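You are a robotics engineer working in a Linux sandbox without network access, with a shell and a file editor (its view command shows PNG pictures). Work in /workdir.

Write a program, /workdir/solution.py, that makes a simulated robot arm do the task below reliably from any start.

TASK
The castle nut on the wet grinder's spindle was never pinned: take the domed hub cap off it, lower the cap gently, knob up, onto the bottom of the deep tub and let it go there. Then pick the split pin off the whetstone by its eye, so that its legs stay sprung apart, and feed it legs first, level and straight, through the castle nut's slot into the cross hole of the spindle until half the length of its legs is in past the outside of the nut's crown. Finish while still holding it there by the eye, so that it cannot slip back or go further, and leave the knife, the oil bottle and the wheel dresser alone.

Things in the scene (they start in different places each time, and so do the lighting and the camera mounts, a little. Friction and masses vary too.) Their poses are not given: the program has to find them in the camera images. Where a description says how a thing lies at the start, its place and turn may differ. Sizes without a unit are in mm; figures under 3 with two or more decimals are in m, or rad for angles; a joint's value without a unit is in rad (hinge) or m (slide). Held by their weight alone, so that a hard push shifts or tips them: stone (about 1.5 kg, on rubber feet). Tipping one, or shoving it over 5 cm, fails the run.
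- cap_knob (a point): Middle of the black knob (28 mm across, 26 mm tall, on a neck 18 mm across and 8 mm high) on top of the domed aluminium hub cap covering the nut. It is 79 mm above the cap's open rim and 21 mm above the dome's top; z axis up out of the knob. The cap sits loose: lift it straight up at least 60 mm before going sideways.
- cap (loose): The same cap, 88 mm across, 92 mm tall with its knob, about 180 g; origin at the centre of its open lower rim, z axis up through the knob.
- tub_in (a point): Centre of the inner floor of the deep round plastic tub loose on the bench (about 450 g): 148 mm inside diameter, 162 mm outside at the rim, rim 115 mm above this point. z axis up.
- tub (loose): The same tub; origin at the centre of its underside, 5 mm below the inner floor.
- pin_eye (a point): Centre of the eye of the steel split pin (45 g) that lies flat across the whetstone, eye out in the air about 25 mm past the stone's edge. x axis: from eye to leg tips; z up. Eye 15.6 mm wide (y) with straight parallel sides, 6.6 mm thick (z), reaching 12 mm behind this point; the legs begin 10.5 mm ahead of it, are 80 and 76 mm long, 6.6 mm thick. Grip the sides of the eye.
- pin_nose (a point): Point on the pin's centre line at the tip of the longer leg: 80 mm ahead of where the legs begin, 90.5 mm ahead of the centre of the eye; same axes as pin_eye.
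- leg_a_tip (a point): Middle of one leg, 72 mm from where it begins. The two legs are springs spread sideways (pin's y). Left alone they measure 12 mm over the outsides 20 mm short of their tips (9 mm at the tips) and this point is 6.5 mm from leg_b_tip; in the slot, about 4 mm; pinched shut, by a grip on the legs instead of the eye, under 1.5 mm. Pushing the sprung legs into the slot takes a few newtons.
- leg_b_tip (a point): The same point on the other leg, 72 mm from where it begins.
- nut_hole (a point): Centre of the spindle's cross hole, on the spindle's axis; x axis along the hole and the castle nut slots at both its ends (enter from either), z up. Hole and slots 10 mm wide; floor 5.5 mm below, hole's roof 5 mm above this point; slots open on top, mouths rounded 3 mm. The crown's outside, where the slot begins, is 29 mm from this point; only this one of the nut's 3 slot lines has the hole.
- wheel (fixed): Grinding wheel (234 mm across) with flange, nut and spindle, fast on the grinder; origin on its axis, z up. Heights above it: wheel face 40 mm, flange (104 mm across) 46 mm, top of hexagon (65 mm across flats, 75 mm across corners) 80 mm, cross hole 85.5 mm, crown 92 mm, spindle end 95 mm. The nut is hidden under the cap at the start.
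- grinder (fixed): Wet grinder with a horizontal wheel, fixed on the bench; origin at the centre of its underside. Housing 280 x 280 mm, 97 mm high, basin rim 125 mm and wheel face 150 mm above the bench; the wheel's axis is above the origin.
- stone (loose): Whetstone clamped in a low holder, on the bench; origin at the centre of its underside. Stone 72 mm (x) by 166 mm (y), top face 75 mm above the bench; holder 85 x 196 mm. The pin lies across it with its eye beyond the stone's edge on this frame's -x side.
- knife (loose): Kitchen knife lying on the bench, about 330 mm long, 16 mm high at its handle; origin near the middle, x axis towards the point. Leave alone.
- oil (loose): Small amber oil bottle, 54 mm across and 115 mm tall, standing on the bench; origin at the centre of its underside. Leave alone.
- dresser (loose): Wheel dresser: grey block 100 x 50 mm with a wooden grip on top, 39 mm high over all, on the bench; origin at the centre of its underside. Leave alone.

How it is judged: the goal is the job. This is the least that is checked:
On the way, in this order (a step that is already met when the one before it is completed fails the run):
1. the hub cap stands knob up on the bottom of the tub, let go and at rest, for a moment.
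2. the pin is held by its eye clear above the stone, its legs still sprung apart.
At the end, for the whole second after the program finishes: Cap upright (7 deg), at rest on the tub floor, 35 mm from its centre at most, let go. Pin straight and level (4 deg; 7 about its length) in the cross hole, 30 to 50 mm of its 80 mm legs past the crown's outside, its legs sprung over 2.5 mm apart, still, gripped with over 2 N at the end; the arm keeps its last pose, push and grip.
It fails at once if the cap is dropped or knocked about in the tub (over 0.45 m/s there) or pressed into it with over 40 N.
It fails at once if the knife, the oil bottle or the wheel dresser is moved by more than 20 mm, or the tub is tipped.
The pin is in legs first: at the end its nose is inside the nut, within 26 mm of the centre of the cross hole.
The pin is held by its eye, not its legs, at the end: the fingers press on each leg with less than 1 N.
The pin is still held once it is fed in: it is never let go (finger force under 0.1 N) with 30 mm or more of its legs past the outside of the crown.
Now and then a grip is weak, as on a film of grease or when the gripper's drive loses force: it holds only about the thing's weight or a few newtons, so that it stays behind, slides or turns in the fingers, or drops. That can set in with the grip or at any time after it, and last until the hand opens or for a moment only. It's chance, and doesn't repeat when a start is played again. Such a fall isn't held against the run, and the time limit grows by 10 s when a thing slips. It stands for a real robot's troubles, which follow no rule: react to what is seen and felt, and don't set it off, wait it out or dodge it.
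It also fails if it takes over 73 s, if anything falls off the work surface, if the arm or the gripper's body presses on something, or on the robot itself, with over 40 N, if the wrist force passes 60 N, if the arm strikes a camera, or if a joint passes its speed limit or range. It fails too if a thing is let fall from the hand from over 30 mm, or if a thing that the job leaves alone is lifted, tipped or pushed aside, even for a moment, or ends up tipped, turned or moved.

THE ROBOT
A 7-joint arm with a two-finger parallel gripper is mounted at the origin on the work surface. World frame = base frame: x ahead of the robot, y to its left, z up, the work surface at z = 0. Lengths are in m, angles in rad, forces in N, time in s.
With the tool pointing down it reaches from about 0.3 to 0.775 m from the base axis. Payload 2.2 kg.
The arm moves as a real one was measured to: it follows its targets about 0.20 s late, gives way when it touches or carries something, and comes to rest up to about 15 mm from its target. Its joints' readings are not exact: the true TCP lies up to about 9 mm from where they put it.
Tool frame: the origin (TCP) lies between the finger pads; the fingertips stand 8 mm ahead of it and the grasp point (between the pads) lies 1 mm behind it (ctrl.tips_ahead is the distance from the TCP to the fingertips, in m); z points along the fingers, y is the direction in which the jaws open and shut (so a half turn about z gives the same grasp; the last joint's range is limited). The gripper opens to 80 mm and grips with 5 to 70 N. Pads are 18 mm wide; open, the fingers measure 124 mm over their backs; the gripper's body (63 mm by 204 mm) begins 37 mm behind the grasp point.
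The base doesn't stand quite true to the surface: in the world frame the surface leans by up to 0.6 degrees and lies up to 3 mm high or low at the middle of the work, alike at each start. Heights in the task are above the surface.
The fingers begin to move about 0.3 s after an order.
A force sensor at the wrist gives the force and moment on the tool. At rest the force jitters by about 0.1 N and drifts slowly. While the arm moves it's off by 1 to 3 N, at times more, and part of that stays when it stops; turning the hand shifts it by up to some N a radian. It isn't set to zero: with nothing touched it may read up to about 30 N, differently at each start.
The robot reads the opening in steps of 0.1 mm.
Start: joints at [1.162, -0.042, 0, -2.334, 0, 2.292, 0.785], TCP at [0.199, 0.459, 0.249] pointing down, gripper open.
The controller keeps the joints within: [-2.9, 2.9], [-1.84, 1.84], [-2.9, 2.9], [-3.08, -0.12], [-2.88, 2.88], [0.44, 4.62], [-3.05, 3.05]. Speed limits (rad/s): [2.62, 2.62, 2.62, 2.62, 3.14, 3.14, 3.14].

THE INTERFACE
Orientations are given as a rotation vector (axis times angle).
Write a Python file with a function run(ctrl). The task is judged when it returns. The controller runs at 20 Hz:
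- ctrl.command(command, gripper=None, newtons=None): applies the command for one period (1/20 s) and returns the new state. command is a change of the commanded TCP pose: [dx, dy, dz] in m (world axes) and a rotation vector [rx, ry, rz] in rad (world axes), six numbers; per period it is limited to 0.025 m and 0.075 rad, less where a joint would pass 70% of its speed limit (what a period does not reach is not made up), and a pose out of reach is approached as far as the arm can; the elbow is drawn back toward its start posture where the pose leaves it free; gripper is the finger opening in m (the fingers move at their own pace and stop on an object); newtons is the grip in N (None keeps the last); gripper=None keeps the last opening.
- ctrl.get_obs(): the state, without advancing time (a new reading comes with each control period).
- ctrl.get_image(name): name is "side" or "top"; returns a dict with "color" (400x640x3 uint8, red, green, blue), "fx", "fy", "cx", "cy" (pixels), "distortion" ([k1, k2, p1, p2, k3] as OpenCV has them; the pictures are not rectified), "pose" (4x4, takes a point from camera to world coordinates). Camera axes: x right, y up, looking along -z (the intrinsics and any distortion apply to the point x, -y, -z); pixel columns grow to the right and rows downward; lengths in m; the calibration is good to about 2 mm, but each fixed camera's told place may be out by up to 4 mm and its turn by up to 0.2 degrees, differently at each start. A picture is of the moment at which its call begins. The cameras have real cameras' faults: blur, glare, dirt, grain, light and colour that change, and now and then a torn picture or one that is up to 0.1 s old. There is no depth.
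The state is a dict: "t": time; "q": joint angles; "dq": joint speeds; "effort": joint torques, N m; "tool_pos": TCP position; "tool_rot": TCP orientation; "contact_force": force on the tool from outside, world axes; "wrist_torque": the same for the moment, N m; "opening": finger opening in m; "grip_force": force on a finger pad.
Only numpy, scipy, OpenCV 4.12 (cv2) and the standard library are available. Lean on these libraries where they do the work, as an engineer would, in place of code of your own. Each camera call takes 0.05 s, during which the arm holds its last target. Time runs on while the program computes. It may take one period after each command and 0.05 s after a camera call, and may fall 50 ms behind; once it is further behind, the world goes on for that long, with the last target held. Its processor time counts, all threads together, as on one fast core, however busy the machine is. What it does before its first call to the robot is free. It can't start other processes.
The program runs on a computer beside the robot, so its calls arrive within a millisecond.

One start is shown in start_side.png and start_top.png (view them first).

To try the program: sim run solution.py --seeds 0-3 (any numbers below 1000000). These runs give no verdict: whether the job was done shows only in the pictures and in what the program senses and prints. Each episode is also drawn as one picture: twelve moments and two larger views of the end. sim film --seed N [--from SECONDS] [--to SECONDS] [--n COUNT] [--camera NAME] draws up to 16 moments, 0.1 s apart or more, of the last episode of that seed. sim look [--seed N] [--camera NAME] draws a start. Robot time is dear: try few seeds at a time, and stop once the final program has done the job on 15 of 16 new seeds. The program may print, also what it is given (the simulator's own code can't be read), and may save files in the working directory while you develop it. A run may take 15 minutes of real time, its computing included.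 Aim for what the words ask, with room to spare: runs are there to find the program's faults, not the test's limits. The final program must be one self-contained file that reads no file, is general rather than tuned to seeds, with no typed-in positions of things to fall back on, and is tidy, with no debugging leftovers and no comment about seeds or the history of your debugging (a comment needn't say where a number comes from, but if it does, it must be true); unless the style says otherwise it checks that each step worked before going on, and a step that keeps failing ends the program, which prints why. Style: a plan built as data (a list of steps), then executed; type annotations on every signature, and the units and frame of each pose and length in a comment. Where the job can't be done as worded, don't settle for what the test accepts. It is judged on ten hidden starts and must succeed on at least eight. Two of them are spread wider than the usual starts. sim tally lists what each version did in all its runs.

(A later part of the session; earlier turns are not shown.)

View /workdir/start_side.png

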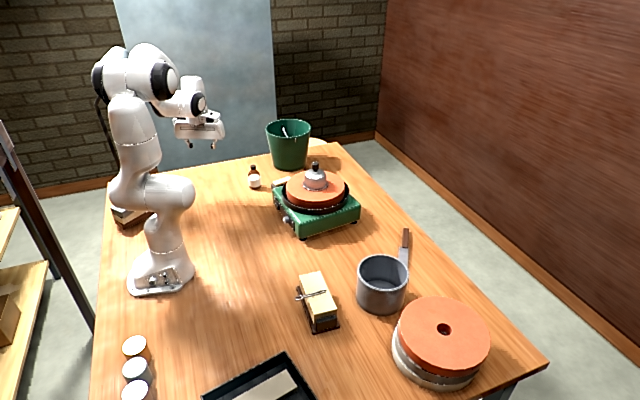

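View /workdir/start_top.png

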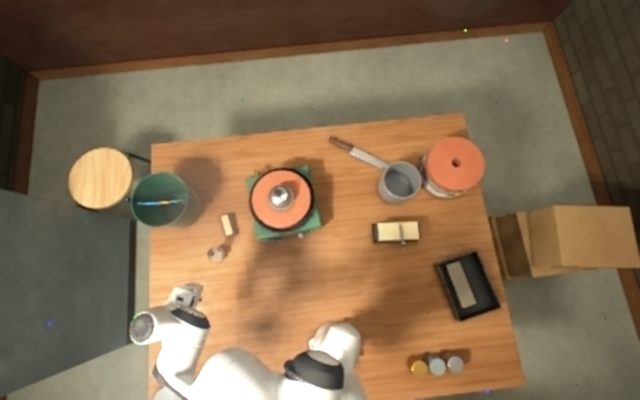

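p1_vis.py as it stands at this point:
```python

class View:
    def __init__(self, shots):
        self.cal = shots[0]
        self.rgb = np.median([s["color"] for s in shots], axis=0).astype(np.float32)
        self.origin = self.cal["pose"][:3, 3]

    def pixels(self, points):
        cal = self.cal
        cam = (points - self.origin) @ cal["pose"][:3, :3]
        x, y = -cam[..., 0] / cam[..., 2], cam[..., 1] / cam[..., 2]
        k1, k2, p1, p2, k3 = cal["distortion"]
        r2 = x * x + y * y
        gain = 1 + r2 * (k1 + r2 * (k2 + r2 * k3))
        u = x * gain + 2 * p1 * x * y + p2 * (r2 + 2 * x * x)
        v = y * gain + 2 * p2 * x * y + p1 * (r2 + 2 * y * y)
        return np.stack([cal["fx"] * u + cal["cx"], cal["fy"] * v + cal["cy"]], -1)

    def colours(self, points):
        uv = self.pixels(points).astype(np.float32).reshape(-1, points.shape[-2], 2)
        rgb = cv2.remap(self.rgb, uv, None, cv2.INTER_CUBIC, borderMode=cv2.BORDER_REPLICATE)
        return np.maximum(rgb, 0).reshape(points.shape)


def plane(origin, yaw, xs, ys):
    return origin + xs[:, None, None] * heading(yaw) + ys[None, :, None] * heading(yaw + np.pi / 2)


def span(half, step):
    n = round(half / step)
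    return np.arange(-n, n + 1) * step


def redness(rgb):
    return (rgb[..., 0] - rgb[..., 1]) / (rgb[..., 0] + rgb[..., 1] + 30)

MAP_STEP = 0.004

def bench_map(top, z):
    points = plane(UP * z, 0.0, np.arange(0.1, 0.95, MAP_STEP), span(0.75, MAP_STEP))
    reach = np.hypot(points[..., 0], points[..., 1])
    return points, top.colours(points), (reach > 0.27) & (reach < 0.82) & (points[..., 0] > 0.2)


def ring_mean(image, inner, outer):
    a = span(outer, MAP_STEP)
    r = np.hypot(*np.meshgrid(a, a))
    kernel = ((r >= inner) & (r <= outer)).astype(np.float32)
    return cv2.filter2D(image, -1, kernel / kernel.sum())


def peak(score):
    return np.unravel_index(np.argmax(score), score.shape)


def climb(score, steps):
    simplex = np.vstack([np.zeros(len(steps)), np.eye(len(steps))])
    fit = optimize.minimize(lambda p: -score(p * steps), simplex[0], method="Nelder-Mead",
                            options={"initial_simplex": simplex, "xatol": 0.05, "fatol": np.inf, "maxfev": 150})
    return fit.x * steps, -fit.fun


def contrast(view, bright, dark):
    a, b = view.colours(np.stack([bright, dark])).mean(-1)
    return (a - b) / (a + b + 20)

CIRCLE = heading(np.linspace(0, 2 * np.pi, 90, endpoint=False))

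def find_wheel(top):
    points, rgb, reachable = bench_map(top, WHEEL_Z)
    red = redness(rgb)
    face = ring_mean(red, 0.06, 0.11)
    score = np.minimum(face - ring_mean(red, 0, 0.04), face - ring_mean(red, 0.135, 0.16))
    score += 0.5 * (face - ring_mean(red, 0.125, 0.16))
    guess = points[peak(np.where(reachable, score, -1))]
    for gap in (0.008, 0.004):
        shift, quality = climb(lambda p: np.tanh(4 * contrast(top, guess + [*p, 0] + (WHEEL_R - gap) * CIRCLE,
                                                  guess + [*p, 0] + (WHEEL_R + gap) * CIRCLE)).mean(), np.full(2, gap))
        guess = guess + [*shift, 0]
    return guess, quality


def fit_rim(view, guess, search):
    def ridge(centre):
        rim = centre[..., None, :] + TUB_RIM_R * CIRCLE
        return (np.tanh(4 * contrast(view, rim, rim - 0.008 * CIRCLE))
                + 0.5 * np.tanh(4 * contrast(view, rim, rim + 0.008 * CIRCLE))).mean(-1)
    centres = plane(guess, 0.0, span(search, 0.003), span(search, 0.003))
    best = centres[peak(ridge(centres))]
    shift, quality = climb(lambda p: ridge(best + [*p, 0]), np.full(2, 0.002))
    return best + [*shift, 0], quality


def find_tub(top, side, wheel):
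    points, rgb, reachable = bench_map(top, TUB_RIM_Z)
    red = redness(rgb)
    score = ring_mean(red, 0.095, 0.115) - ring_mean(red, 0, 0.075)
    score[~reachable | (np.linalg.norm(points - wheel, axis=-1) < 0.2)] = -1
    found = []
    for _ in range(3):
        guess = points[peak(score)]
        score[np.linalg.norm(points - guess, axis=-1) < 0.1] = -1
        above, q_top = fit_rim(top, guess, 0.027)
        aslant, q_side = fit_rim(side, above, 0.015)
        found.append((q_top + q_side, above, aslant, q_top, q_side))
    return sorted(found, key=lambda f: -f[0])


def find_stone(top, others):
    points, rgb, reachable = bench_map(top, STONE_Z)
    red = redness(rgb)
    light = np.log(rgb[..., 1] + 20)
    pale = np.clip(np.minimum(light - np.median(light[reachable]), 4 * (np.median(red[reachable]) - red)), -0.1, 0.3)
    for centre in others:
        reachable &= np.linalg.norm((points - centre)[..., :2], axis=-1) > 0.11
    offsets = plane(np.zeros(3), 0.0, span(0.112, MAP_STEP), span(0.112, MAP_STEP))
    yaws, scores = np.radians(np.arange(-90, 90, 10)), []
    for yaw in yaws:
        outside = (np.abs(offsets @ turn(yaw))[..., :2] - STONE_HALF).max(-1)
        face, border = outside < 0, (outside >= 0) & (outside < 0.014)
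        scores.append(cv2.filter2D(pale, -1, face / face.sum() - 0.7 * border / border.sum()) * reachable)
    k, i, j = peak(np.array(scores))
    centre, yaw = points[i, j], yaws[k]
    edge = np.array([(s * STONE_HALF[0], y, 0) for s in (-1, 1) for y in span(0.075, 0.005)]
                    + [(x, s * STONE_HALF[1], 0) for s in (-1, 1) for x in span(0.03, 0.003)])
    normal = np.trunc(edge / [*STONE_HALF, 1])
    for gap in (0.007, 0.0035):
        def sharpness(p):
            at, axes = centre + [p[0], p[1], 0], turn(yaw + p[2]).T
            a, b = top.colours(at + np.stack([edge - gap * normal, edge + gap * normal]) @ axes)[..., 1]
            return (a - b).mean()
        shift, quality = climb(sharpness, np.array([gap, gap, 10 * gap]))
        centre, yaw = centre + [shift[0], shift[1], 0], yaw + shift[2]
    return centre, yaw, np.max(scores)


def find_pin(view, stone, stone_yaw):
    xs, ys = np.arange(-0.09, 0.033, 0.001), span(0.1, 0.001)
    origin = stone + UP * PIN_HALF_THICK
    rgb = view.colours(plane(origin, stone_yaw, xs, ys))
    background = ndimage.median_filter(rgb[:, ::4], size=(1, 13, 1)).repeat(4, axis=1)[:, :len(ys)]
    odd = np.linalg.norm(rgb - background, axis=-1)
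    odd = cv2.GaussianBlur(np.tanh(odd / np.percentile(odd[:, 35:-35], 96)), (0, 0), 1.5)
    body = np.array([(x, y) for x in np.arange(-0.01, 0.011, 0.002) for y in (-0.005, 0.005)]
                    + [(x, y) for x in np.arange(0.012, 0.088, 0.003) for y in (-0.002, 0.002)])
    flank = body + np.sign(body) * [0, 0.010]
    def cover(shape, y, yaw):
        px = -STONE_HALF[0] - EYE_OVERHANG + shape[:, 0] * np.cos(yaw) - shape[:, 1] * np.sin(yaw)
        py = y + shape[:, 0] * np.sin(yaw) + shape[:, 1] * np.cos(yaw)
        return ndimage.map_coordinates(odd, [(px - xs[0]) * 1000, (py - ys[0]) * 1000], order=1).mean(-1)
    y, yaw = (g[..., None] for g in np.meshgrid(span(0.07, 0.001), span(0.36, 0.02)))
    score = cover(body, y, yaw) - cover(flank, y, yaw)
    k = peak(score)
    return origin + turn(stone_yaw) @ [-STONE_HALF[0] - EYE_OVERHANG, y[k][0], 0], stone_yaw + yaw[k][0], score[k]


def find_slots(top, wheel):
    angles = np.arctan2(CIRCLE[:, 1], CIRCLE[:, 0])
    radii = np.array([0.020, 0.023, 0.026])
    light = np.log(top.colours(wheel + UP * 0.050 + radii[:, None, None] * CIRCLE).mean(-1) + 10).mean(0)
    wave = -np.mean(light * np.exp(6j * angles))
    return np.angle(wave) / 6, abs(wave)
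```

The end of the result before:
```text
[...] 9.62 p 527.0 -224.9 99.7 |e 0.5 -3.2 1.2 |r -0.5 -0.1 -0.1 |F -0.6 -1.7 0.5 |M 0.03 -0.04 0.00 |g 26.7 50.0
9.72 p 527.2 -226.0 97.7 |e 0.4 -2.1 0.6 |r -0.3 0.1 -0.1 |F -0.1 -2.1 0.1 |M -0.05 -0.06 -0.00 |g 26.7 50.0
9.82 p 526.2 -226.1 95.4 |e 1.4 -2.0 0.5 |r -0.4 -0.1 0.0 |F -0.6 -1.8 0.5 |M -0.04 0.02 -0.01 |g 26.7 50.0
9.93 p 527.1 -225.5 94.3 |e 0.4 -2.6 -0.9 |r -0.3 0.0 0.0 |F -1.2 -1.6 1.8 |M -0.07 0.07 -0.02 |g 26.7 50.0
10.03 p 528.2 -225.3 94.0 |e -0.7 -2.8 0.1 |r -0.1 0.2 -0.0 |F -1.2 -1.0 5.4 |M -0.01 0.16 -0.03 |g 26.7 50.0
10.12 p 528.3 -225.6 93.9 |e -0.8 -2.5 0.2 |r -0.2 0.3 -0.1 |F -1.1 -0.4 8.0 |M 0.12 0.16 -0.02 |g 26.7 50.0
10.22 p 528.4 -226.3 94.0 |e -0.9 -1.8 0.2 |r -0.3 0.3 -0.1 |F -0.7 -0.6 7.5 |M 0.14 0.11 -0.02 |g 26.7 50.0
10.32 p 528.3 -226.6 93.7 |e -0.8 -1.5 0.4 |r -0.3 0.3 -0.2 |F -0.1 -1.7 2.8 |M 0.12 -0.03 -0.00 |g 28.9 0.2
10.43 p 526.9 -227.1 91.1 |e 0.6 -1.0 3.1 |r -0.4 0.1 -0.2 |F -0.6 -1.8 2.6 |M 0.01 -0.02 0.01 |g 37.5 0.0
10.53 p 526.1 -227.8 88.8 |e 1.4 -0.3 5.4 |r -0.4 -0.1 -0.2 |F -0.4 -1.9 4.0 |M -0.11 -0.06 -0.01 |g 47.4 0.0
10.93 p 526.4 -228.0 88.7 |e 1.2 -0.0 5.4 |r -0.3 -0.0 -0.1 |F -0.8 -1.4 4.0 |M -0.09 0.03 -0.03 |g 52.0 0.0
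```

```bash
cd /workdir; mkdir -p old; cp p0_head.py p1_vis.py p2_arm.py old/
cat > p0_head.py <<'E'
"""Put the grinder's hub cap into the tub, then feed the split pin through the castle nut.

The cameras place things to a few millimetres; touch does the rest. The jaws serve as a
caliper on the nut and on the pin's eye, and the pin tries the slot lines for the hole.

Units are m, rad, N, N m and s. Frames:
  world  the robot's base frame (x ahead, y left, z up) as the cameras see it.
  arm    the same frame as the joint readings see it; it lies some mm off the world frame.
  tool   origin at the TCP, z along the fingers, y across the jaws, x along a held pin.
  pin    origin at the centre of the eye, x towards the nose, z up.
  slot   origin at the cross hole's centre, x along the line being tried (inwards), z up.
A yaw is a turn about z, counted from x. A wrench is [force, moment] in world axes.
"""
from dataclasses import dataclass, field
from typing import Any, Callable, Optional

import cv2
import numpy as np
from scipy import ndimage, optimize
from scipy.spatial.transform import Rotation

Array = np.ndarray
Pose = tuple[Array, Rotation]  # TCP position (m) and orientation, arm frame

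# Sizes in m; a name ending in _Z is a height above the bench.
WHEEL_RADIUS, WHEEL_Z, FLANGE_Z = 0.117, 0.150, 0.156
HEXAGON_Z, HOLE_Z, CROWN_Z, SPINDLE_Z = 0.190, 0.1955, 0.202, 0.205
ACROSS_FLATS, CROWN_RADIUS = 0.065, 0.029
CAP_HEIGHT, KNOB_WIDTH = 0.092, 0.028
TUB_RIM_RADIUS, TUB_RIM_Z, TUB_FLOOR_Z = 0.0775, 0.120, 0.005
STONE_HALF, STONE_Z = np.array([0.036, 0.083]), 0.075
EYE_WIDTH, EYE_OVERHANG = 0.0156, 0.025
PIN_HALF_THICK, PIN_NOSE, LEG_LENGTH = 0.0033, 0.0905, 0.080
PAD_HALF_WIDTH = 0.009
SENSOR_LEVER = 0.195  # m, from the wrist sensor down to the TCP

UP = np.array([0.0, 0.0, 1.0])


class StepFailed(Exception):
    """A step's check failed; `resume` names the step to go on from, if not the usual one."""

    def __init__(self, why: str, resume: Optional[str] = None) -> None:
        super().__init__(why)
        self.resume = resume


class Slipped(StepFailed):
    """The jaws have closed further than the thing they held allows."""


def require(condition: bool, why: str, resume: Optional[str] = None) -> None:
    if not condition:
        raise StepFailed(why, resume)


def heading(yaw: float | Array) -> Array:
    """Level unit vector(s) at a yaw (rad)."""
    return np.stack([np.cos(yaw), np.sin(yaw), np.zeros_like(yaw)], -1)


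def turn(yaw: float) -> Array:
    """Matrix of a turn about z (rad)."""
    return Rotation.from_rotvec(UP * yaw).as_matrix()


def at_height(point: Array, z: float) -> Array:
    """The point with its z replaced (m, the point's own frame)."""
    return np.array([point[0], point[1], z])


def span(half: float, step: float) -> Array:
    """Even steps from -half to half."""
    count = round(half / step)
    return np.arange(-count, count + 1) * step

E
cat > p1_vis.py <<'E'

# ---------------------------------------------------------------------------- seeing

MAP_STEP = 0.004  # m per cell of the bench map
CIRCLE = heading(np.linspace(0, 2 * np.pi, 90, endpoint=False))


class View:
    """The median of a few pictures from one camera, looked up by world points."""

    def __init__(self, shots: list[dict[str, Any]]) -> None:
        self.camera = shots[0]
        self.rgb = np.median([shot["color"] for shot in shots], axis=0).astype(np.float32)

    def pixels(self, points: Array) -> Array:
        """Column and row of points (m, world)."""
        cam = self.camera
        local = (points - cam["pose"][:3, 3]) @ cam["pose"][:3, :3]
        x, y = -local[..., 0] / local[..., 2], local[..., 1] / local[..., 2]
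        k1, k2, p1, p2, k3 = cam["distortion"]
        r2 = x * x + y * y
        gain = 1 + r2 * (k1 + r2 * (k2 + r2 * k3))
        u = x * gain + 2 * p1 * x * y + p2 * (r2 + 2 * x * x)
        v = y * gain + 2 * p2 * x * y + p1 * (r2 + 2 * y * y)
        return np.stack([cam["fx"] * u + cam["cx"], cam["fy"] * v + cam["cy"]], -1)

    def colours(self, points: Array) -> Array:
        """RGB seen at an array of points (m, world)."""
        where = self.pixels(points).astype(np.float32).reshape(-1, points.shape[-2], 2)
        rgb = cv2.remap(self.rgb, where, None, cv2.INTER_CUBIC, borderMode=cv2.BORDER_REPLICATE)
        return np.maximum(rgb, 0).reshape(points.shape)

    def contrast(self, bright: Array, dark: Array) -> Array:
        """How much brighter (-1 to 1) each point is than its partner (m, world)."""
        a, b = self.colours(np.stack([bright, dark])).mean(-1)
        return np.tanh(4 * (a - b) / (a + b + 20))


def plane(origin: Array, yaw: float, xs: Array, ys: Array) -> Array:
    """Level grid of points (m, world) about an origin: rows along the yaw, columns across."""
    return origin + xs[:, None, None] * heading(yaw) + ys[None, :, None] * heading(yaw + np.pi / 2)


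def redness(rgb: Array) -> Array:
    return (rgb[..., 0] - rgb[..., 1]) / (rgb[..., 0] + rgb[..., 1] + 30)


def peak(score: Array) -> tuple[int, ...]:
    return np.unravel_index(np.argmax(score), score.shape)


def climb(score: Callable[[Array], float], steps: Array) -> tuple[Array, float]:
    """The maximum of `score` nearest to zero, and its value; `steps` sets each axis' scale."""
    simplex = np.vstack([np.zeros(len(steps)), np.eye(len(steps))])
    options = {"initial_simplex": simplex, "xatol": 0.05, "fatol": np.inf, "maxfev": 150}
    fit = optimize.minimize(lambda p: -score(p * steps), simplex[0], method="Nelder-Mead",
                            options=options)
    return fit.x * steps, -fit.fun


def bench_map(top: View, z: float) -> tuple[Array, Array, Array]:
    """Points (m, world) of the plane at height z (m), their colours, and which are in reach."""
    points = plane(UP * z, 0.0, np.arange(0.1, 0.95, MAP_STEP), span(0.75, MAP_STEP))
    reach = np.hypot(points[..., 0], points[..., 1])
    return points, top.colours(points), (reach > 0.27) & (reach < 0.82) & (points[..., 0] > 0.2)


def ring_mean(image: Array, inner: float, outer: float) -> Array:
    """Mean of a bench map over a ring (radii in m) about each cell."""
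    radius = np.hypot(*np.meshgrid(span(outer, MAP_STEP), span(outer, MAP_STEP)))
    kernel = ((radius >= inner) & (radius <= outer)).astype(np.float32)
    return cv2.filter2D(image, -1, kernel / kernel.sum())


def find_wheel(top: View) -> Array:
    """Centre of the wheel's face (m, world): a red ring with a grey hub in a dark basin."""
    points, rgb, reachable = bench_map(top, WHEEL_Z)
    red = redness(rgb)
    face = ring_mean(red, 0.06, 0.11)
    over_hub, over_housing = face - ring_mean(red, 0, 0.04), face - ring_mean(red, 0.13, 0.16)
    score = np.minimum(over_hub, over_housing) + 0.5 * over_housing
    centre = points[peak(np.where(reachable, score, -1))]
    for gap in (0.008, 0.004):  # m, to either side of the edge
        def edge(shift: Array) -> float:
            rim = centre + [*shift, 0] + WHEEL_RADIUS * CIRCLE
            return top.contrast(rim - gap * CIRCLE, rim + gap * CIRCLE).mean()
        best, quality = climb(edge, np.full(2, gap))
        centre = centre + [*best, 0]
    require(quality > 0.25, "the grinding wheel is not to be seen")
    return centre


def fit_tub_rim(view: View, guess: Array, search: float) -> tuple[Array, float]:
    """Centre (m, world) and score of the tub's bright rim within `search` (m) of a guess."""
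    def ridge(centre: Array) -> Array:
        rim = centre[..., None, :] + TUB_RIM_RADIUS * CIRCLE
        return (view.contrast(rim, rim - 0.008 * CIRCLE)
                + 0.5 * view.contrast(rim, rim + 0.008 * CIRCLE)).mean(-1)
    centres = plane(guess, 0.0, span(search, 0.003), span(search, 0.003))
    coarse = centres[peak(ridge(centres))]
    best, quality = climb(lambda shift: ridge(coarse + [*shift, 0]), np.full(2, 0.002))
    return coarse + [*best, 0], quality


def find_tub(top: View, side: View, wheel: Array) -> Array:
    """Centre of the tub's floor (m, world): the grey disc with the best rim in both views."""
    points, rgb, reachable = bench_map(top, TUB_RIM_Z)
    red = redness(rgb)
    score = ring_mean(red, 0.095, 0.115) - ring_mean(red, 0, 0.075)
    score[~reachable | (np.linalg.norm(points - wheel, axis=-1) < 0.2)] = -1
    candidates = []
    for _ in range(3):
        guess = points[peak(score)]
        score[np.linalg.norm(points - guess, axis=-1) < 0.1] = -1
        from_top, top_quality = fit_tub_rim(top, guess, 0.027)
        from_side, side_quality = fit_tub_rim(side, from_top, 0.015)
        candidates.append((top_quality + side_quality, (from_top + from_side) / 2))
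    quality, centre = max(candidates, key=lambda candidate: candidate[0])
    require(quality > 0.8, "the tub is not to be seen")
    return at_height(centre, TUB_FLOOR_Z)


def find_stone(top: View, taken: list[Array]) -> tuple[Array, float]:
    """Centre (m, world) and yaw (rad) of the stone's pale top face, away from `taken` places."""
    points, rgb, free = bench_map(top, STONE_Z)
    red, light = redness(rgb), np.log(rgb[..., 1] + 20)
    pale = np.minimum(light - np.median(light[free]), 4 * (np.median(red[free]) - red))
    pale = np.clip(pale, -0.1, 0.3)
    for place in taken:
        free &= np.linalg.norm((points - place)[..., :2], axis=-1) > 0.11
    cells = plane(np.zeros(3), 0.0, span(0.112, MAP_STEP), span(0.112, MAP_STEP))
    yaws, scores = np.radians(np.arange(-90, 90, 10)), []
    for yaw in yaws:
        outside = (np.abs(cells @ turn(yaw))[..., :2] - STONE_HALF).max(-1)
        face, border = outside < 0, (outside >= 0) & (outside < 0.014)
        kernel = face / face.sum() - 0.7 * border / border.sum()
        scores.append(cv2.filter2D(pale, -1, kernel) * free)
    require(np.max(scores) > 0.1, "the whetstone is not to be seen")
    k, row, column = peak(np.array(scores))
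    centre, yaw = points[row, column], yaws[k]
    outline = np.array([(s * STONE_HALF[0], y, 0) for s in (-1, 1) for y in span(0.075, 0.005)]
                       + [(x, s * STONE_HALF[1], 0) for s in (-1, 1) for x in span(0.03, 0.003)])
    normal = np.trunc(outline / [*STONE_HALF, 1])
    for gap in (0.007, 0.0035):  # m, to either side of the edge
        def edge(shift: Array) -> float:
            pairs = np.stack([outline - gap * normal, outline + gap * normal])
            inner, outer = top.colours(centre + [*shift[:2], 0] + pairs @ turn(yaw + shift[2]).T)
            return (inner - outer)[:, 1].mean()
        best, _ = climb(edge, np.array([gap, gap, 10 * gap]))
        centre, yaw = centre + [*best[:2], 0], yaw + best[2]
    return centre, yaw


# Points on the pin and just beside it (m, pin frame).
PIN_BODY = np.array([(x, y, 0) for x in span(0.01, 0.002) for y in (-0.005, 0.005)]
                    + [(x, y, 0) for x in np.arange(0.012, 0.088, 0.003) for y in (-0.002, 0.002)])
PIN_FLANK = PIN_BODY + np.sign(PIN_BODY) * [0, 0.010, 0]


def fit_pin_on_stone(view: View, stone: Array, stone_yaw: float) -> tuple[float, float, float]:
    """The eye's place along the stone (m), the pin's yaw on it (rad), and the fit's score."""
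    cell = 0.001  # m
    xs, ys = np.arange(-0.09, 0.033, cell), span(0.1, cell)  # m, stone frame
    rgb = view.colours(plane(stone + UP * PIN_HALF_THICK, stone_yaw, xs, ys))
    plain = ndimage.median_filter(rgb[:, ::4], size=(1, 13, 1)).repeat(4, axis=1)[:, :len(ys)]
    odd = np.linalg.norm(rgb - plain, axis=-1)
    odd = cv2.GaussianBlur(np.tanh(odd / (np.percentile(odd[:, 35:-35], 96) + 1)), (0, 0), 1.5)
    along, yaw = (grid[..., None] for grid in np.meshgrid(span(0.07, cell), span(0.36, 0.02)))

    def cover(shape: Array) -> Array:
        x = -STONE_HALF[0] - EYE_OVERHANG + shape[:, 0] * np.cos(yaw) - shape[:, 1] * np.sin(yaw)
        y = along + shape[:, 0] * np.sin(yaw) + shape[:, 1] * np.cos(yaw)
        cells = [(x - xs[0]) / cell, (y - ys[0]) / cell]
        return ndimage.map_coordinates(odd, cells, order=1).mean(-1)
    score = cover(PIN_BODY) - cover(PIN_FLANK)
    best = peak(score)
    return along[best][0], yaw[best][0], score[best]


def find_slot_yaw(top: View, wheel: Array) -> float:
    """Yaw (rad, world) of one slot line, from the six bright teeth of the crown."""
    radii = np.array([0.020, 0.023, 0.026])[:, None, None]  # m
    rgb = top.colours(at_height(wheel, CROWN_Z - 0.002) + radii * CIRCLE)
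    light = np.log(rgb.mean(-1) + 10).mean(0)
    wave = -np.mean(light * (CIRCLE[:, 0] + 1j * CIRCLE[:, 1]) ** 6)
    require(abs(wave) > 0.008, "the nut's slots are not to be seen")
    return np.angle(wave) / 6

E
cat > p2_arm.py <<'E'

# ---------------------------------------------------------------------------- moving

DT = 0.05  # s, control period
# The arm's links in modified Denavit-Hartenberg form (m, m, rad).
LINK_A = (0, 0, 0, 0.0825, -0.0825, 0, 0.088)
LINK_D = (0.333, 0, 0.316, 0, 0.384, 0, 0)
LINK_TWIST = np.array([0, -1, 1, 1, -1, 1, 1]) * np.pi / 2
# A rough model of how the arm gives way and sticks.
JOINT_STIFFNESS = np.diag([40.0, 30, 50, 25, 35, 25, 10])  # N m/rad
TOOL_STIFFNESS = np.diag([400.0, 400, 400, 15, 15, 15])  # N/m and N m/rad
JOINT_FRICTION = np.array([0.55, 0.97, 0.64, 0.87, 0.55, 0.46, 0.33])  # N m
TOP_SPEED, TOP_TURN_RATE = 0.40, 1.25  # m/s, rad/s
BUMP_FORCE = 18.0  # N, ends a free move


def jacobian(joints: Array, tcp: Array) -> Array:
    """TCP twist per joint motion, given the joint angles (rad) and the TCP (m, arm frame)."""
    axes, origin, columns = np.eye(3), np.zeros(3), []
    links = Rotation.from_euler("XZ", np.c_[LINK_TWIST, joints]).as_matrix()
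    for a, d, link in zip(LINK_A, LINK_D, links):
        origin = origin + a * axes[:, 0]
        axes = axes @ link
        origin = origin + d * axes[:, 2]
        columns.append(np.r_[np.cross(axes[:, 2], tcp - origin), axes[:, 2]])
    return np.array(columns).T


def hand(yaw: float, pitch: float = 0.0) -> Rotation:
    """Fingers down, with the tool's x at a yaw and raised by a pitch (rad, arm frame)."""
    return Rotation.from_euler("ZYX", [yaw, -pitch, np.pi])


def twist(to: Pose, start: Pose) -> Array:
    """Shift (m) and rotation vector (rad) from one pose to another, arm frame."""
    return np.r_[to[0] - start[0], (to[1] * start[1].inv()).as_rotvec()]


def displaced(pose: Pose, by: Array) -> Pose:
    """A pose moved by a twist (m and rad, arm frame)."""
    return pose[0] + by[:3], Rotation.from_rotvec(by[3:]) * pose[1]


def limited(vector: Array, length: float, angle: float) -> Array:
    """A twist cut down to a length (m) and an angle (rad)."""
    sizes = np.linalg.norm(vector.reshape(2, 3), axis=1) + 1e-12
    return vector * np.minimum(1, [length, angle] / sizes).repeat(3)


class Arm:
    """Makes the measured TCP follow a goal in spite of the arm's lag, sag and stiction."""

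    def __init__(self, ctrl: Any) -> None:
        self.ctrl = ctrl
        self.history = [ctrl.get_obs()]
        self.sent = self.pose  # the controller's target
        self.goals = [self.pose] * 3  # oldest first; the arm should now be at the oldest
        self.error = np.zeros(6)  # m and rad, arm frame
        self.trim = np.zeros(6)  # m and rad, arm frame: the integral term
        self.drag = np.zeros(7)  # share of each joint's friction being made up for, -1 to 1
        self.jaws: tuple[Optional[float], Optional[float]] = (None, None)  # m and N ordered
        self.least_opening = -np.inf  # m; below this the held thing has slipped

    @property
    def obs(self) -> dict[str, Any]:
        return self.history[-1]

    @property
    def pos(self) -> Array:
        """Measured TCP (m, arm frame)."""
        return np.array(self.obs["tool_pos"])

    @property
    def pose(self) -> Pose:
        return self.pos, Rotation.from_rotvec(self.obs["tool_rot"])

    @property
    def yaw(self) -> float:
        """Measured yaw of the tool's x (rad, arm frame)."""
        x, y, _ = self.pose[1].apply([1, 0, 0])
        return np.arctan2(y, x)

    @property
    def goal(self) -> Pose:
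        return self.goals[-1]

    def shifted(self, shift: Array) -> Pose:
        """The goal moved by a shift (m, arm frame)."""
        return self.goal[0] + shift, self.goal[1]

    def wrench(self, periods: int = 1) -> Array:
        """Median wrench of the last few periods."""
        recent = self.history[-periods:]
        return np.median([np.r_[o["contact_force"], o["wrist_torque"]] for o in recent], axis=0)

    def send(self, change: Array) -> None:
        """Move the controller's target by a twist (m and rad, arm frame) for one period."""
        self.history.append(self.ctrl.command(change, *self.jaws))
        self.sent = displaced(self.sent, change)
        if self.obs["opening"] < self.least_opening:
            self.least_opening = -np.inf
            raise Slipped("it slipped in the fingers")

    def track(self, goal: Pose) -> None:
        """One period of PID control, with feedforward of speed, acceleration and friction."""
        error = twist(self.goals[0], self.pose)
        advance, last_advance = twist(goal, self.goals[2]), twist(self.goals[2], self.goals[1])
        jac = jacobian(self.obs["q"], self.pos)
        wanted = np.linalg.pinv(jac) @ (advance + 0.22 * error)  # rad, per joint
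        self.drag = np.clip(self.drag + wanted / 0.0013, -1, 1)
        stiffness = JOINT_STIFFNESS + jac.T @ TOOL_STIFFNESS @ jac
        friction = jac @ np.linalg.solve(stiffness, JOINT_FRICTION * self.drag)
        self.trim = limited(self.trim + 0.07 * limited(error, 0.002, 0.008), 0.015, 0.04)
        feedback = 0.65 * error + 2.0 * (error - self.error) + self.trim
        feedforward = 2.1 * advance + 4.5 * (advance - last_advance) + friction
        self.goals, self.error = self.goals[1:] + [goal], error
        self.send(limited(twist(displaced(goal, feedback + feedforward), self.sent), 0.0245, 0.073))

    def hold(self, seconds: float) -> None:
        for _ in range(round(seconds / DT)):
            self.track(self.goal)

    def settle(self, tolerance: float = 0.0015, seconds: float = 0.6) -> None:
        """Hold until the TCP is within a tolerance (m) of the goal, or the time is up."""
        self.hold(2 * DT)
        for _ in range(round(seconds / DT)):
            self.track(self.goal)
            if np.linalg.norm(self.error[:3]) < tolerance:
                return

    def move(self, *poses: Pose, pivot: float = 0.0) -> None:
        """Go smoothly through poses; the point `pivot` (m) along the tool's x goes straight."""
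        lever = np.array([pivot, 0, 0])  # m, tool frame
        stops = [(pos + rot.apply(lever), rot) for pos, rot in (self.goal, *poses)]
        steps = np.zeros((0, 6))
        for start, end in zip(stops, stops[1:]):
            way = twist(end, start)
            length, angle = np.linalg.norm(way.reshape(2, 3), axis=1)
            cruise = max(length / TOP_SPEED, angle / TOP_TURN_RATE)  # s
            ramp = np.clip(max(1.9 * np.cbrt(length), 0.6 * np.cbrt(angle)), 0.3, 0.7)  # s
            pace = np.convolve(np.ones(int(cruise / DT) + 1), np.hanning(int(ramp / DT) + 2)[1:-1])
            overlap = min(7, len(pace) // 3, len(steps) // 3)
            steps = np.vstack([steps, np.zeros((len(pace) - overlap, 6))])
            steps[-len(pace):] += np.outer(pace / pace.sum(), way)
        zero, pose = self.wrench(3), stops[0]
        for step in steps[:-1]:
            pose = displaced(pose, step)
            self.track((pose[0] - pose[1].apply(lever), pose[1]))
            if np.linalg.norm((self.wrench(2) - zero)[:3]) > BUMP_FORCE:
                self.goals = [self.pose] * 3
                raise StepFailed("the hand bumped into something")
        self.track(poses[-1])

    def travel(self, to: Pose, height: float) -> None:
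        """Rise to a height (m, arm frame), cross over and come down on a pose."""
        self.move((at_height(self.goal[0], height), self.goal[1]),
                  (at_height(to[0], height), to[1]), to)

    def feel(self, direction: Array, distance: float, speed: float, force: float = 2.5) -> bool:
        """Creep along a direction (arm frame; m, m/s) until a force (N) resists; did it?"""
        start, rot = self.goal
        zero = self.wrench(3)
        pushes = [0.0]
        for travelled in np.linspace(0, distance, max(2, round(distance / speed / DT) + 1))[1:]:
            self.track((start + direction * travelled, rot))
            pushes.append((zero - self.wrench())[:3] @ direction)
            free = np.median(pushes[:-3] or [0.0])
            if pushes[-1] - free > force and pushes[-2] - free > 0.6 * force:
                self.goals = [(start + direction * ((self.pos - start) @ direction), rot)] * 3
                return True
        return False

    def close(self, newtons: float, give_way: bool = False) -> float:
        """Shut the jaws and return the opening (m); `give_way` lets the thing centre the hand."""
        self.jaws = (0.0, newtons)
        for period in range(34):
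            if give_way and self.obs["grip_force"] > 1:
                self.send(np.zeros(6))
            else:
                self.track(self.goal)
            if period > 8 and abs(self.obs["opening"] - self.history[-3]["opening"]) < 0.0002:
                break
        if give_way:
            across = self.goal[1].apply([0, 1, 0])
            self.goals = [self.shifted(across * ((self.pos - self.goal[0]) @ across))] * 3
        return self.obs["opening"]

    def open(self, width: float) -> None:
        """Open the jaws to a width (m), waiting until they are nearly there."""
        self.jaws, self.least_opening = (width, None), -np.inf
        for _ in range(30):
            self.track(self.goal)
            if self.obs["opening"] > width - 0.006:
                return

    def look(self, camera: str) -> View:
        return View([self.ctrl.get_image(camera) for _ in range(3)])

E
cat > p3_job.py <<'E'

# ---------------------------------------------------------------------------- the job

FULL_OPENING = 0.080  # m
CAP_YAW = np.pi / 2  # rad, arm frame: jaws shut along x, the hand's body lies across the row of things
KNOB_DEPTH = 0.006  # m, TCP below the knob's top: keeps the hand's body above the tub's rim
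CARRY_Z = 0.24  # m above the bench
SIXTH = np.pi / 3  # rad, between slot lines


@dataclass
class Job:
    """What is known so far."""

    arm: Arm
    tips: float  # m, from the TCP to the fingertips
    wheel: Array = field(init=False)  # m, world: centre of the wheel's face
    tub: Array = field(init=False)  # m, world: centre of the tub's floor
    stone: Array = field(init=False)  # m, world: centre of the stone's top face
    stone_yaw: float = field(init=False)  # rad, world
    cap: Array = field(init=False)  # m, world: centre of the cap's rim
    eye: Array = field(init=False)  # m, world: centre of the pin's eye
    pin_yaw: float = field(init=False)  # rad, world
    grasp: Array = field(init=False)  # m, arm: where the eye is gripped
    hole: Array = field(init=False)  # m, arm: centre of the cross hole
    slot_yaw: float = field(init=False)  # rad, world: one slot line as seen
    lines: list[float] = field(init=False)  # rad, arm: slot lines in the order to try
    offset: Array = field(default_factory=lambda: np.zeros(3))  # m, arm minus world
    nose: Array = field(init=False)  # m, tool: the held pin's nose
    pitch: float = 0.0  # rad: tilt of the hand that makes the held pin level

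    def pin_pose(self, nose: Array) -> Pose:
        """The pose that holds the pin along the current line, its nose at a point (m, slot)."""
        rot = hand(self.lines[0], self.pitch)
        return self.hole + turn(self.lines[0]) @ nose - rot.apply(self.nose), rot

    def nose_in_slot(self) -> Array:
        """Where the held pin's nose is now (m, slot frame)."""
        pos, rot = self.arm.pose
        return (pos + rot.apply(self.nose) - self.hole) @ turn(self.lines[0])


def survey(job: Job) -> None:
    top, side = job.arm.look("top"), job.arm.look("side")
    job.wheel = find_wheel(top)
    job.cap = at_height(job.wheel, FLANGE_Z)
    job.tub = find_tub(top, side, job.wheel)
    job.stone, job.stone_yaw = find_stone(top, [job.wheel, job.tub])
    fits = np.array([fit_pin_on_stone(view, job.stone, job.stone_yaw) for view in (top, side)])
    if np.ptp(fits[:, 0]) < 0.015:
        along, yaw, quality = fits[0, 0], fits[:, 1].mean(), fits[:, 2].sum()
    else:
        along, yaw, quality = fits[np.argmax(fits[:, 2])]
    require(quality > 0.25, "the pin is not to be seen on the stone")
    job.eye = job.stone + turn(job.stone_yaw) @ [-STONE_HALF[0] - EYE_OVERHANG, along, PIN_HALF_THICK]
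    job.pin_yaw = job.stone_yaw + yaw


def grip_knob(job: Job) -> None:
    """Feel for the top of the knob with shut fingers, then grip its upper half."""
    arm, rot = job.arm, hand(CAP_YAW)
    knob_top = job.cap + job.offset + UP * CAP_HEIGHT  # m, arm
    arm.jaws = (0.008, 40.0)
    arm.move((knob_top + UP * (job.tips + 0.018), rot))
    arm.settle(0.003)
    require(arm.feel(-UP, 0.034, 0.028), "the knob is not under the fingers")
    rise = arm.pos[2] - job.tips - knob_top[2]  # m
    job.offset[2] += rise
    arm.jaws = (0.064, None)
    arm.move(arm.shifted(UP * 0.004))
    arm.open(0.064)
    arm.move((knob_top + UP * (rise - KNOB_DEPTH), rot))
    width = arm.close(50.0, give_way=True)
    require(abs(width - KNOB_WIDTH) < 0.004, "the jaws did not shut on the knob")
    require(arm.obs["grip_force"] > 25, "the grip on the knob is weak")
    arm.least_opening = width - 0.005


def put_cap_in_tub(job: Job) -> None:
    arm = job.arm
    job.offset[:2] = (arm.goal[0] - job.cap)[:2]
    standing = job.tub + job.offset * [0.5, 0.5, 1] + UP * (CAP_HEIGHT - KNOB_DEPTH)  # m, arm
    arm.travel((standing + UP * 0.020, hand(CAP_YAW)), FLANGE_Z + CAP_HEIGHT + 0.085)
    arm.settle(0.003)
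    require(arm.feel(-UP, 0.035, 0.025), "the cap did not meet the tub's floor")
    arm.open(0.052)


def look_at_nut(job: Job) -> None:
    job.slot_yaw = find_slot_yaw(job.arm.look("top"), job.wheel)


def centre_on_crown(job: Job) -> None:
    """Clamp the crown across two pairs of teeth; each clamp fixes the axis in one direction."""
    arm = job.arm
    first = job.slot_yaw + SIXTH * round((1.3 - job.slot_yaw) / SIXTH)  # rad, arm
    clamp_z = HEXAGON_Z + 0.005 + job.tips + job.offset[2]  # m, arm
    centre = at_height(job.wheel + job.offset, clamp_z)  # m, arm
    arm.move((at_height(arm.goal[0], CARRY_Z), arm.goal[1]))
    arm.jaws = (FULL_OPENING, None)
    arm.move((at_height(centre, CARRY_Z - 0.01), hand(first)))
    arm.settle(0.003)
    landed = arm.feel(-UP, arm.goal[0][2] - clamp_z, 0.045, 3.5)
    require(not landed, "a finger landed on the nut")
    normals, distances = [], []
    for yaw in (first, first - SIXTH):
        if normals:
            arm.move((arm.goal[0], hand(yaw)))
        width = arm.close(40.0, give_way=True)
        normals.append(heading(arm.yaw + np.pi / 2)[:2])
        distances.append(normals[-1] @ arm.pos[:2])
        arm.open(FULL_OPENING)
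        require(abs(width - 2 * CROWN_RADIUS) < 0.003, "the jaws did not shut on the crown")
    job.hole = at_height(np.linalg.solve(normals, distances), HOLE_Z + job.offset[2])
    job.offset[:2] = (job.hole - job.wheel)[:2]
    job.slot_yaw = first - SIXTH


def gauge_flats(job: Job) -> None:
    """Clamp two flats askew, one way and the other: equal openings mean a true slot yaw."""
    arm = job.arm
    skew, slope = 0.14, 0.0228  # rad; m of opening per rad at that skew
    centre = at_height(job.hole, HEXAGON_Z - 0.005 + job.offset[2])  # m, arm
    yaws, widths = [], []
    for side in (1, -1):
        rot = hand(job.slot_yaw - SIXTH / 2 + side * skew)
        if not yaws:
            arm.move((at_height(centre, arm.goal[0][2]), rot))
            landed = arm.feel(-UP, arm.goal[0][2] - centre[2], 0.045, 3.5)
            require(not landed, "a finger landed on the hexagon")
        else:
            arm.move((centre, rot))
        widths.append(arm.close(15.0, give_way=True))
        yaws.append(arm.yaw)
        arm.open(FULL_OPENING)
    error = (widths[1] - widths[0]) / (2 * slope)  # rad
    job.slot_yaw = np.mean(yaws) + error + SIXTH / 2
    require(min(widths) > ACROSS_FLATS - 0.002 and abs(error) < skew, "the flats are not where seen")
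    outward = np.arctan2(job.hole[1], job.hole[0]) / 2
    middle = job.slot_yaw + SIXTH * round((outward - job.slot_yaw) / SIXTH)
    job.lines = sorted(middle + SIXTH * np.array([0, -1, 1]), key=abs)


def straddle_eye(job: Job) -> None:
    """Feel the stone's top and its edge with the fingers astride the pin, then go to the eye."""
    arm, ahead = job.arm, heading(job.pin_yaw)
    eye, rot = job.eye + job.offset * [0.5, 0.5, 1], hand(job.stone_yaw)  # m, arm
    arm.move((at_height(arm.goal[0], CARRY_Z), arm.goal[1]))
    arm.jaws = (0.042, None)
    above = eye + ahead * 0.034 + UP * (job.tips + 0.014)
    arm.move((at_height(above, CARRY_Z - 0.03), rot), (above, rot))
    arm.settle(0.003)
    require(arm.feel(-UP, 0.032, 0.025), "the stone is not under the fingers")
    eye[2] = arm.pos[2] - job.tips + PIN_HALF_THICK
    arm.move(arm.shifted(UP * 0.005), (eye + UP * 0.010, rot), (eye, rot))
    require(arm.feel(ahead, 0.03, 0.025, 2.0), "the stone's edge is not before the fingers")
    job.grasp = arm.goal[0] - ahead * (EYE_OVERHANG - PAD_HALF_WIDTH)


def squarest_yaw(yaws: list[float], widths: list[float]) -> float:
    """The yaw (rad, arm) of the eye's sides that best explains the openings (m) found so far."""
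    candidates = yaws[0] + span(0.45, 0.003)[:, None, None]
    side_lengths = np.linspace(0.007, 0.012, 11)[None, :, None]  # m of the eye's side on the pads
    expected = EYE_WIDTH - 0.0002 + side_lengths * np.abs(candidates - yaws)
    weights = 0.6 ** np.arange(len(yaws))[::-1]  # each pinch may nudge the pin
    misfit = (expected - widths) ** 2 @ weights + (0.04 * (side_lengths[..., 0] - 0.010)) ** 2
    return candidates[peak(-misfit)[0], 0, 0]


def grip_eye(job: Job) -> None:
    """Friction keeps a skewed eye skewed, so pinch lightly and turn until the jaws are square."""
    arm, yaw = job.arm, job.pin_yaw
    yaws, widths = [], []
    for _ in range(6):
        if yaws:
            arm.open(0.025)
        arm.move((job.grasp, hand(yaw)))
        widths.append(arm.close(8.0))
        yaws.append(arm.yaw)
        require(-0.001 < widths[-1] - EYE_WIDTH < 0.006, "the jaws did not shut on the eye")
        yaw = squarest_yaw(yaws, widths)
        if abs(yaw - yaws[-1]) < 0.012 + 0.006 * len(yaws):
            break
    else:
        raise StepFailed("the jaws do not come square to the eye")
    width = arm.close(70.0)
    require(arm.obs["grip_force"] > 35, "the grip on the eye is weak")
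    arm.least_opening = width - 0.001
    job.pin_yaw, job.nose, job.pitch = yaws[-1], np.array([PIN_NOSE, 0, 0]), 0.0


def carry_pin(job: Job) -> None:
    pose = job.pin_pose(np.array([-0.006, 0, 0.022]))
    job.arm.travel(pose, CARRY_Z)
    job.arm.settle()


def feel_nose_height(job: Job) -> None:
    """Rest the nose on the spindle's end; the force grows from the height at which it touches."""
    arm = job.arm
    resting = SPINDLE_Z - HOLE_Z + PIN_HALF_THICK  # m, slot frame
    heights, forces = [], []
    for _ in range(42):
        arm.track(arm.shifted(-UP * 0.0005))
        heights.append(job.nose_in_slot()[2] - resting)
        forces.append(arm.wrench()[2])
        if len(forces) > 6 and min(forces[-2:]) - np.median(forces[:-4]) > 1.0:
            break
    else:
        raise StepFailed("the pin's nose did not meet the spindle")
    onsets = np.arange(heights[-1], heights[-1] + 0.006, 0.0001)  # m
    residual = forces - 500 * np.maximum(onsets[:, None] - heights, 0)
    sag = onsets[np.argmin(residual.std(axis=1))]
    job.nose = job.nose + [0, 0, sag]
    arm.move(arm.shifted(UP * 0.008), job.pin_pose(np.array([-0.042, 0, resting + 0.004])),
             job.pin_pose(np.array([-0.042, 0, 0.001])))


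def push_pin(job: Job, target: float) -> bool:
    """Feed the nose along the current line up to `target` (m, slot x); False if it is stopped."""
    arm, axes = job.arm, turn(job.lines[0])
    zero, x, y = arm.wrench(3), -0.042, 0.0
    while x < target + 0.008:
        x += 0.022 * DT
        z = np.interp(x, [-0.030, -0.022, -0.012, -0.004], [0.001, -0.0015, -0.0015, -0.0004])
        arm.track(job.pin_pose(np.array([x, y, z])))
        moment = (arm.wrench() - zero)[3:] @ axes
        resistance, sideways = moment[1] / SENSOR_LEVER, moment[0] / SENSOR_LEVER  # N
        y = np.clip(y + 0.00015 * (sideways - np.clip(sideways, -0.3, 0.3)), -0.004, 0.004)
        reached = job.nose_in_slot()[0]
        if reached > target - 0.001 or resistance > (7.0 if reached < -0.010 else 14.0):
            break
    arm.goals = [job.pin_pose(np.array([reached, y, z]))] * 3
    return reached > target - 0.004


def feed_pin(job: Job) -> None:
    arm = job.arm
    outside = np.array([-0.042, 0, 0.001])  # m, slot
    for _ in job.lines:
        arm.settle(0.001, 0.4)
        if push_pin(job, LEG_LENGTH / 2 - CROWN_RADIUS):
            return
        arm.move(job.pin_pose(outside))
        job.lines = job.lines[1:] + job.lines[:1]
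        arm.move(job.pin_pose(outside), pivot=PIN_NOSE - outside[0])
    raise StepFailed("the pin was stopped on all three slot lines")


def hold_pin(job: Job) -> None:
    job.arm.hold(0.4)
    for _ in range(6):
        job.arm.send(np.zeros(6))
    require(job.arm.obs["grip_force"] > 2, "the pin is not held")


@dataclass(frozen=True)
class Step:
    name: str
    action: Callable[[Job], None]


PLAN = [Step(f.__name__, f) for f in (survey, grip_knob, put_cap_in_tub, look_at_nut, centre_on_crown, gauge_flats,
        straddle_eye, grip_eye, carry_pin, feel_nose_height, feed_pin, hold_pin)]


def run(ctrl: Any) -> None:
    cv2.setNumThreads(1)
    job = Job(Arm(ctrl), ctrl.tips_ahead)
    for step in PLAN:
        try:
            step.action(job)
        except StepFailed as failure:
            print(step.name, failure)
            return
E
cat > wrap.py <<'E'

# ---- development wrapper
import pickle, dataclasses
np.set_printoptions(precision=1, suppress=True)
_run = run
def run(ctrl):
    log, ims, S = [], [], {}
    send, look, close = Arm.send, Arm.look, Arm.close
    def s2(a, c):
        try: send(a, c)
        finally: log.append(dict(a.obs, cp=a.sent[0], cr=a.sent[1].as_rotvec(), gp=a.goals[0][0], gr=a.goals[0][1].as_rotvec(), step=S.get('n')))
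    def l2(a, cam):
        shots = [a.ctrl.get_image(cam) for _ in range(3)]; ims.append((S.get('n'), cam, shots, a.obs)); return View(shots)
    def c2(a, *x, **k):
        w = close(a, *x, **k); S['m'] += ' [%.1f° %.2f %.0fN]' % (np.degrees(a.yaw), w*1e3, a.obs['grip_force']); return w
    Arm.send, Arm.look, Arm.close = s2, l2, c2
    g = globals(); pp = push_pin
    def p2(job, *x):
        try: return pp(job, *x)
        finally: S['m'] += ' <%.0f° %s t=%.1f>' % (np.degrees(job.lines[0]), job.nose_in_slot()*1e3, job.arm.obs['t'])
    g['push_pin'] = p2
    def wrap(st):
        def f(job):
            n = st.action.__name__; S.update(n=n, m='', job=job)
            if 'HOOK' in g: HOOK(n, job)
            try:
                st.action(job)
                if n == 'survey': S['m'] += ' key %d wheel %s tub %s stone %s %.0f pin %.0f' % (key(), job.wheel[:2]*1e3, job.tub[:2]*1e3, job.stone[:2]*1e3, np.degrees(job.stone_yaw), np.degrees(job.pin_yaw))
                if n in ('put_cap_in_tub', 'centre_on_crown'): S['m'] += ' off %s z %.1f' % (job.offset*1e3, job.arm.pos[2]*1e3)
                if n in ('centre_on_crown', 'gauge_flats'): S['m'] += ' slot %.1f' % np.degrees(job.slot_yaw)
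                if n == 'straddle_eye': S['m'] += ' grasp-eye %s' % ((job.grasp-job.eye)@turn(job.pin_yaw)*1e3)
                if n == 'feel_nose_height': S['m'] += ' nose %s pitch %.1f' % (job.nose*1e3, np.degrees(job.pitch))
            finally: print('%.1f' % job.arm.obs['t'], n, S['m'])
        return dataclasses.replace(st, action=f)
    key = lambda: int(abs(ims[0][2][0]['pose'][0][3])*1e7)
    PLAN[:] = map(wrap, PLAN)
    try:
        _run(ctrl); S['n'] = 'end'; S['job'].arm.look('side'); S['job'].arm.look('top')
    finally:
        pickle.dump((log, ims, {k: v for k, v in vars(S['job']).items() if isinstance(v, (np.ndarray, float)) or k == 'lines'}), open('/workdir/data/r_%d.pkl' % key(), 'wb'))
E
cat > mk.sh <<'E'
cat p0_head.py p1_vis.py p2_arm.py p3_job.py > solution.py; cat solution.py wrap.py $1 > dev.py
E
cat > hook1.py <<'E'
def HOOK(n, job):
    if n=='feel_nose_height': job.arm.look('side')
E
sh mk.sh hook1.py; sim run dev.py --seeds 0-3
```

```text
seed 0: ran (39.95 s, 0.25 s of it while the program computed)
  peaks (forces smoothed over 0.04 s; joint_speed as a share of its limit): {'wrist_N': 11.33, 'joint_speed': 0.38}
  printed:
    0.0 survey  key 2831812 wheel [583.8 103.7] tub [ 500.3 -415.3] stone [ 605.2 -188.6] -23 pin -23
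    5.5 grip_knob  [90.0° 27.13 50N]
    10.4 put_cap_in_tub  off [1.7 0.  2.6] z 98.8
    10.4 look_at_nut 
    18.1 centre_on_crown  [66.7° 57.78 40N] [6.9° 57.78 40N] off [ 6.8 -1.5  2.6] z 205.5 slot 6.9
    21.9 gauge_flats  [-15.1° 67.77 14N] [-31.2° 67.09 14N] slot 6.0
    27.6 straddle_eye  grasp-eye [6.3 0.7 5.2]
    29.3 grip_eye  [-23.4° 15.53 8N] [-23.3° 14.58 70N]
    31.9 carry_pin 
    34.8 feel_nose_height  nose [90.5  0.  -0.4] pitch 0.0
    37.6 feed_pin  <6° [10.7 -0.2 -0.4] t=37.6>
    38.4 hold_pin 
seed 1: ran (42.49 s, 0.24 s of it while the program computed)
  peaks (forces smoothed over 0.04 s; joint_speed as a share of its limit): {'wrist_N': 11.8, 'joint_speed': 0.39}
  printed:
    0.0 survey  key 2850371 wheel [452.7 223.8] tub [ 527.3 -232.7] stone [ 414.5 -439.5] -28 pin -23
    5.1 grip_knob  [89.9° 27.13 50N]
    9.8 put_cap_in_tub  off [3.1 0.  1.1] z 97.8
    9.8 look_at_nut 
    17.4 centre_on_crown  [58.4° 57.78 40N] [-1.2° 57.78 40N] off [ 8.3 -1.9  1.1] z 204.1 slot -1.3
    21.2 gauge_flats  [-23.3° 67.36 14N] [-39.4° 67.50 14N] slot -1.2
    27.8 straddle_eye  grasp-eye [9.6 0.7 6.8]
    30.8 grip_eye  [-22.5° 17.14 8N] [-32.2° 15.53 8N] [-32.4° 14.71 70N]
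    34.8 carry_pin 
    37.5 feel_nose_height  nose [90.5  0.   0.5] pitch 0.0
    40.2 feed_pin  <-1° [10.1  0.1 -0.2] t=40.2>
    40.9 hold_pin 
seed 2: ran (45.58 s, 0.23 s of it while the program computed)
  peaks (forces smoothed over 0.04 s; joint_speed as a share of its limit): {'wrist_N': 11.45, 'joint_speed': 0.48}
  printed:
    0.0 survey  key 2811040 wheel [639.  175.9] tub [426.3 -68.9] stone [ 515.4 -327.9] -7 pin -7
    5.5 grip_knob  [90.3° 27.13 50N]
    10.0 put_cap_in_tub  off [1.3 0.  2.8] z 94.2
    10.0 look_at_nut 
    17.2 centre_on_crown  [87.7° 58.05 40N] [28.0° 58.05 40N] off [ 6.3 -1.8  2.8] z 205.9 slot 27.8
    20.9 gauge_flats  [5.8° 68.98 14N] [-10.3° 66.15 15N] slot 24.2
    27.1 straddle_eye  grasp-eye [ 4.6 -0.5  6. ]
    30.0 grip_eye  [-6.7° 15.66 8N] [-8.3° 15.53 8N] [-8.2° 14.71 70N]
    33.5 carry_pin 
    36.4 feel_nose_height  nose [90.5  0.  -0.4] pitch 0.0
    43.3 feed_pin  <24° [-15.   -0.7  -3.1] t=38.3> <-36° [10.3  0.1 -1.1] t=43.3>
    44.0 hold_pin 
seed 3: ran (41.39 s, 0.24 s of it while the program computed)
  peaks (forces smoothed over 0.04 s; joint_speed as a share of its limit): {'wrist_N': 10.79, 'joint_speed': 0.39}
  printed:
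    0.0 survey  key 3101959 wheel [517.2 160. ] tub [ 415.8 -181.1] stone [ 434.6 -418.2] 4 pin -1
    5.3 grip_knob  [89.9° 27.13 50N]
    9.8 put_cap_in_tub  off [2.1 0.  1.7] z 95.3
    9.8 look_at_nut 
    17.1 centre_on_crown  [85.0° 57.91 40N] [25.2° 57.91 40N] off [6.8 2.1 1.7] z 204.6 slot 25.2
    20.8 gauge_flats  [3.1° 68.58 14N] [-12.8° 66.42 15N] slot 22.4
    27.0 straddle_eye  grasp-eye [3.1 1.1 7. ]
    29.9 grip_eye  [-0.9° 15.66 8N] [-2.2° 15.53 8N] [-2.6° 14.71 70N]
    33.8 carry_pin 
    36.3 feel_nose_height  nose [90.5  0.   1.3] pitch 0.0
    39.1 feed_pin  <22° [10.9 -0.9 -0.3] t=39.1>
    39.8 hold_pin 
seed 0 drawn, picture: /workdir/pics/film_16_0.png
seed 1 drawn, picture: /workdir/pics/film_16_1.png
seed 2 drawn, picture: /workdir/pics/film_16_2.png
seed 3 drawn, picture: /workdir/pics/film_16_3.png
4 run
```

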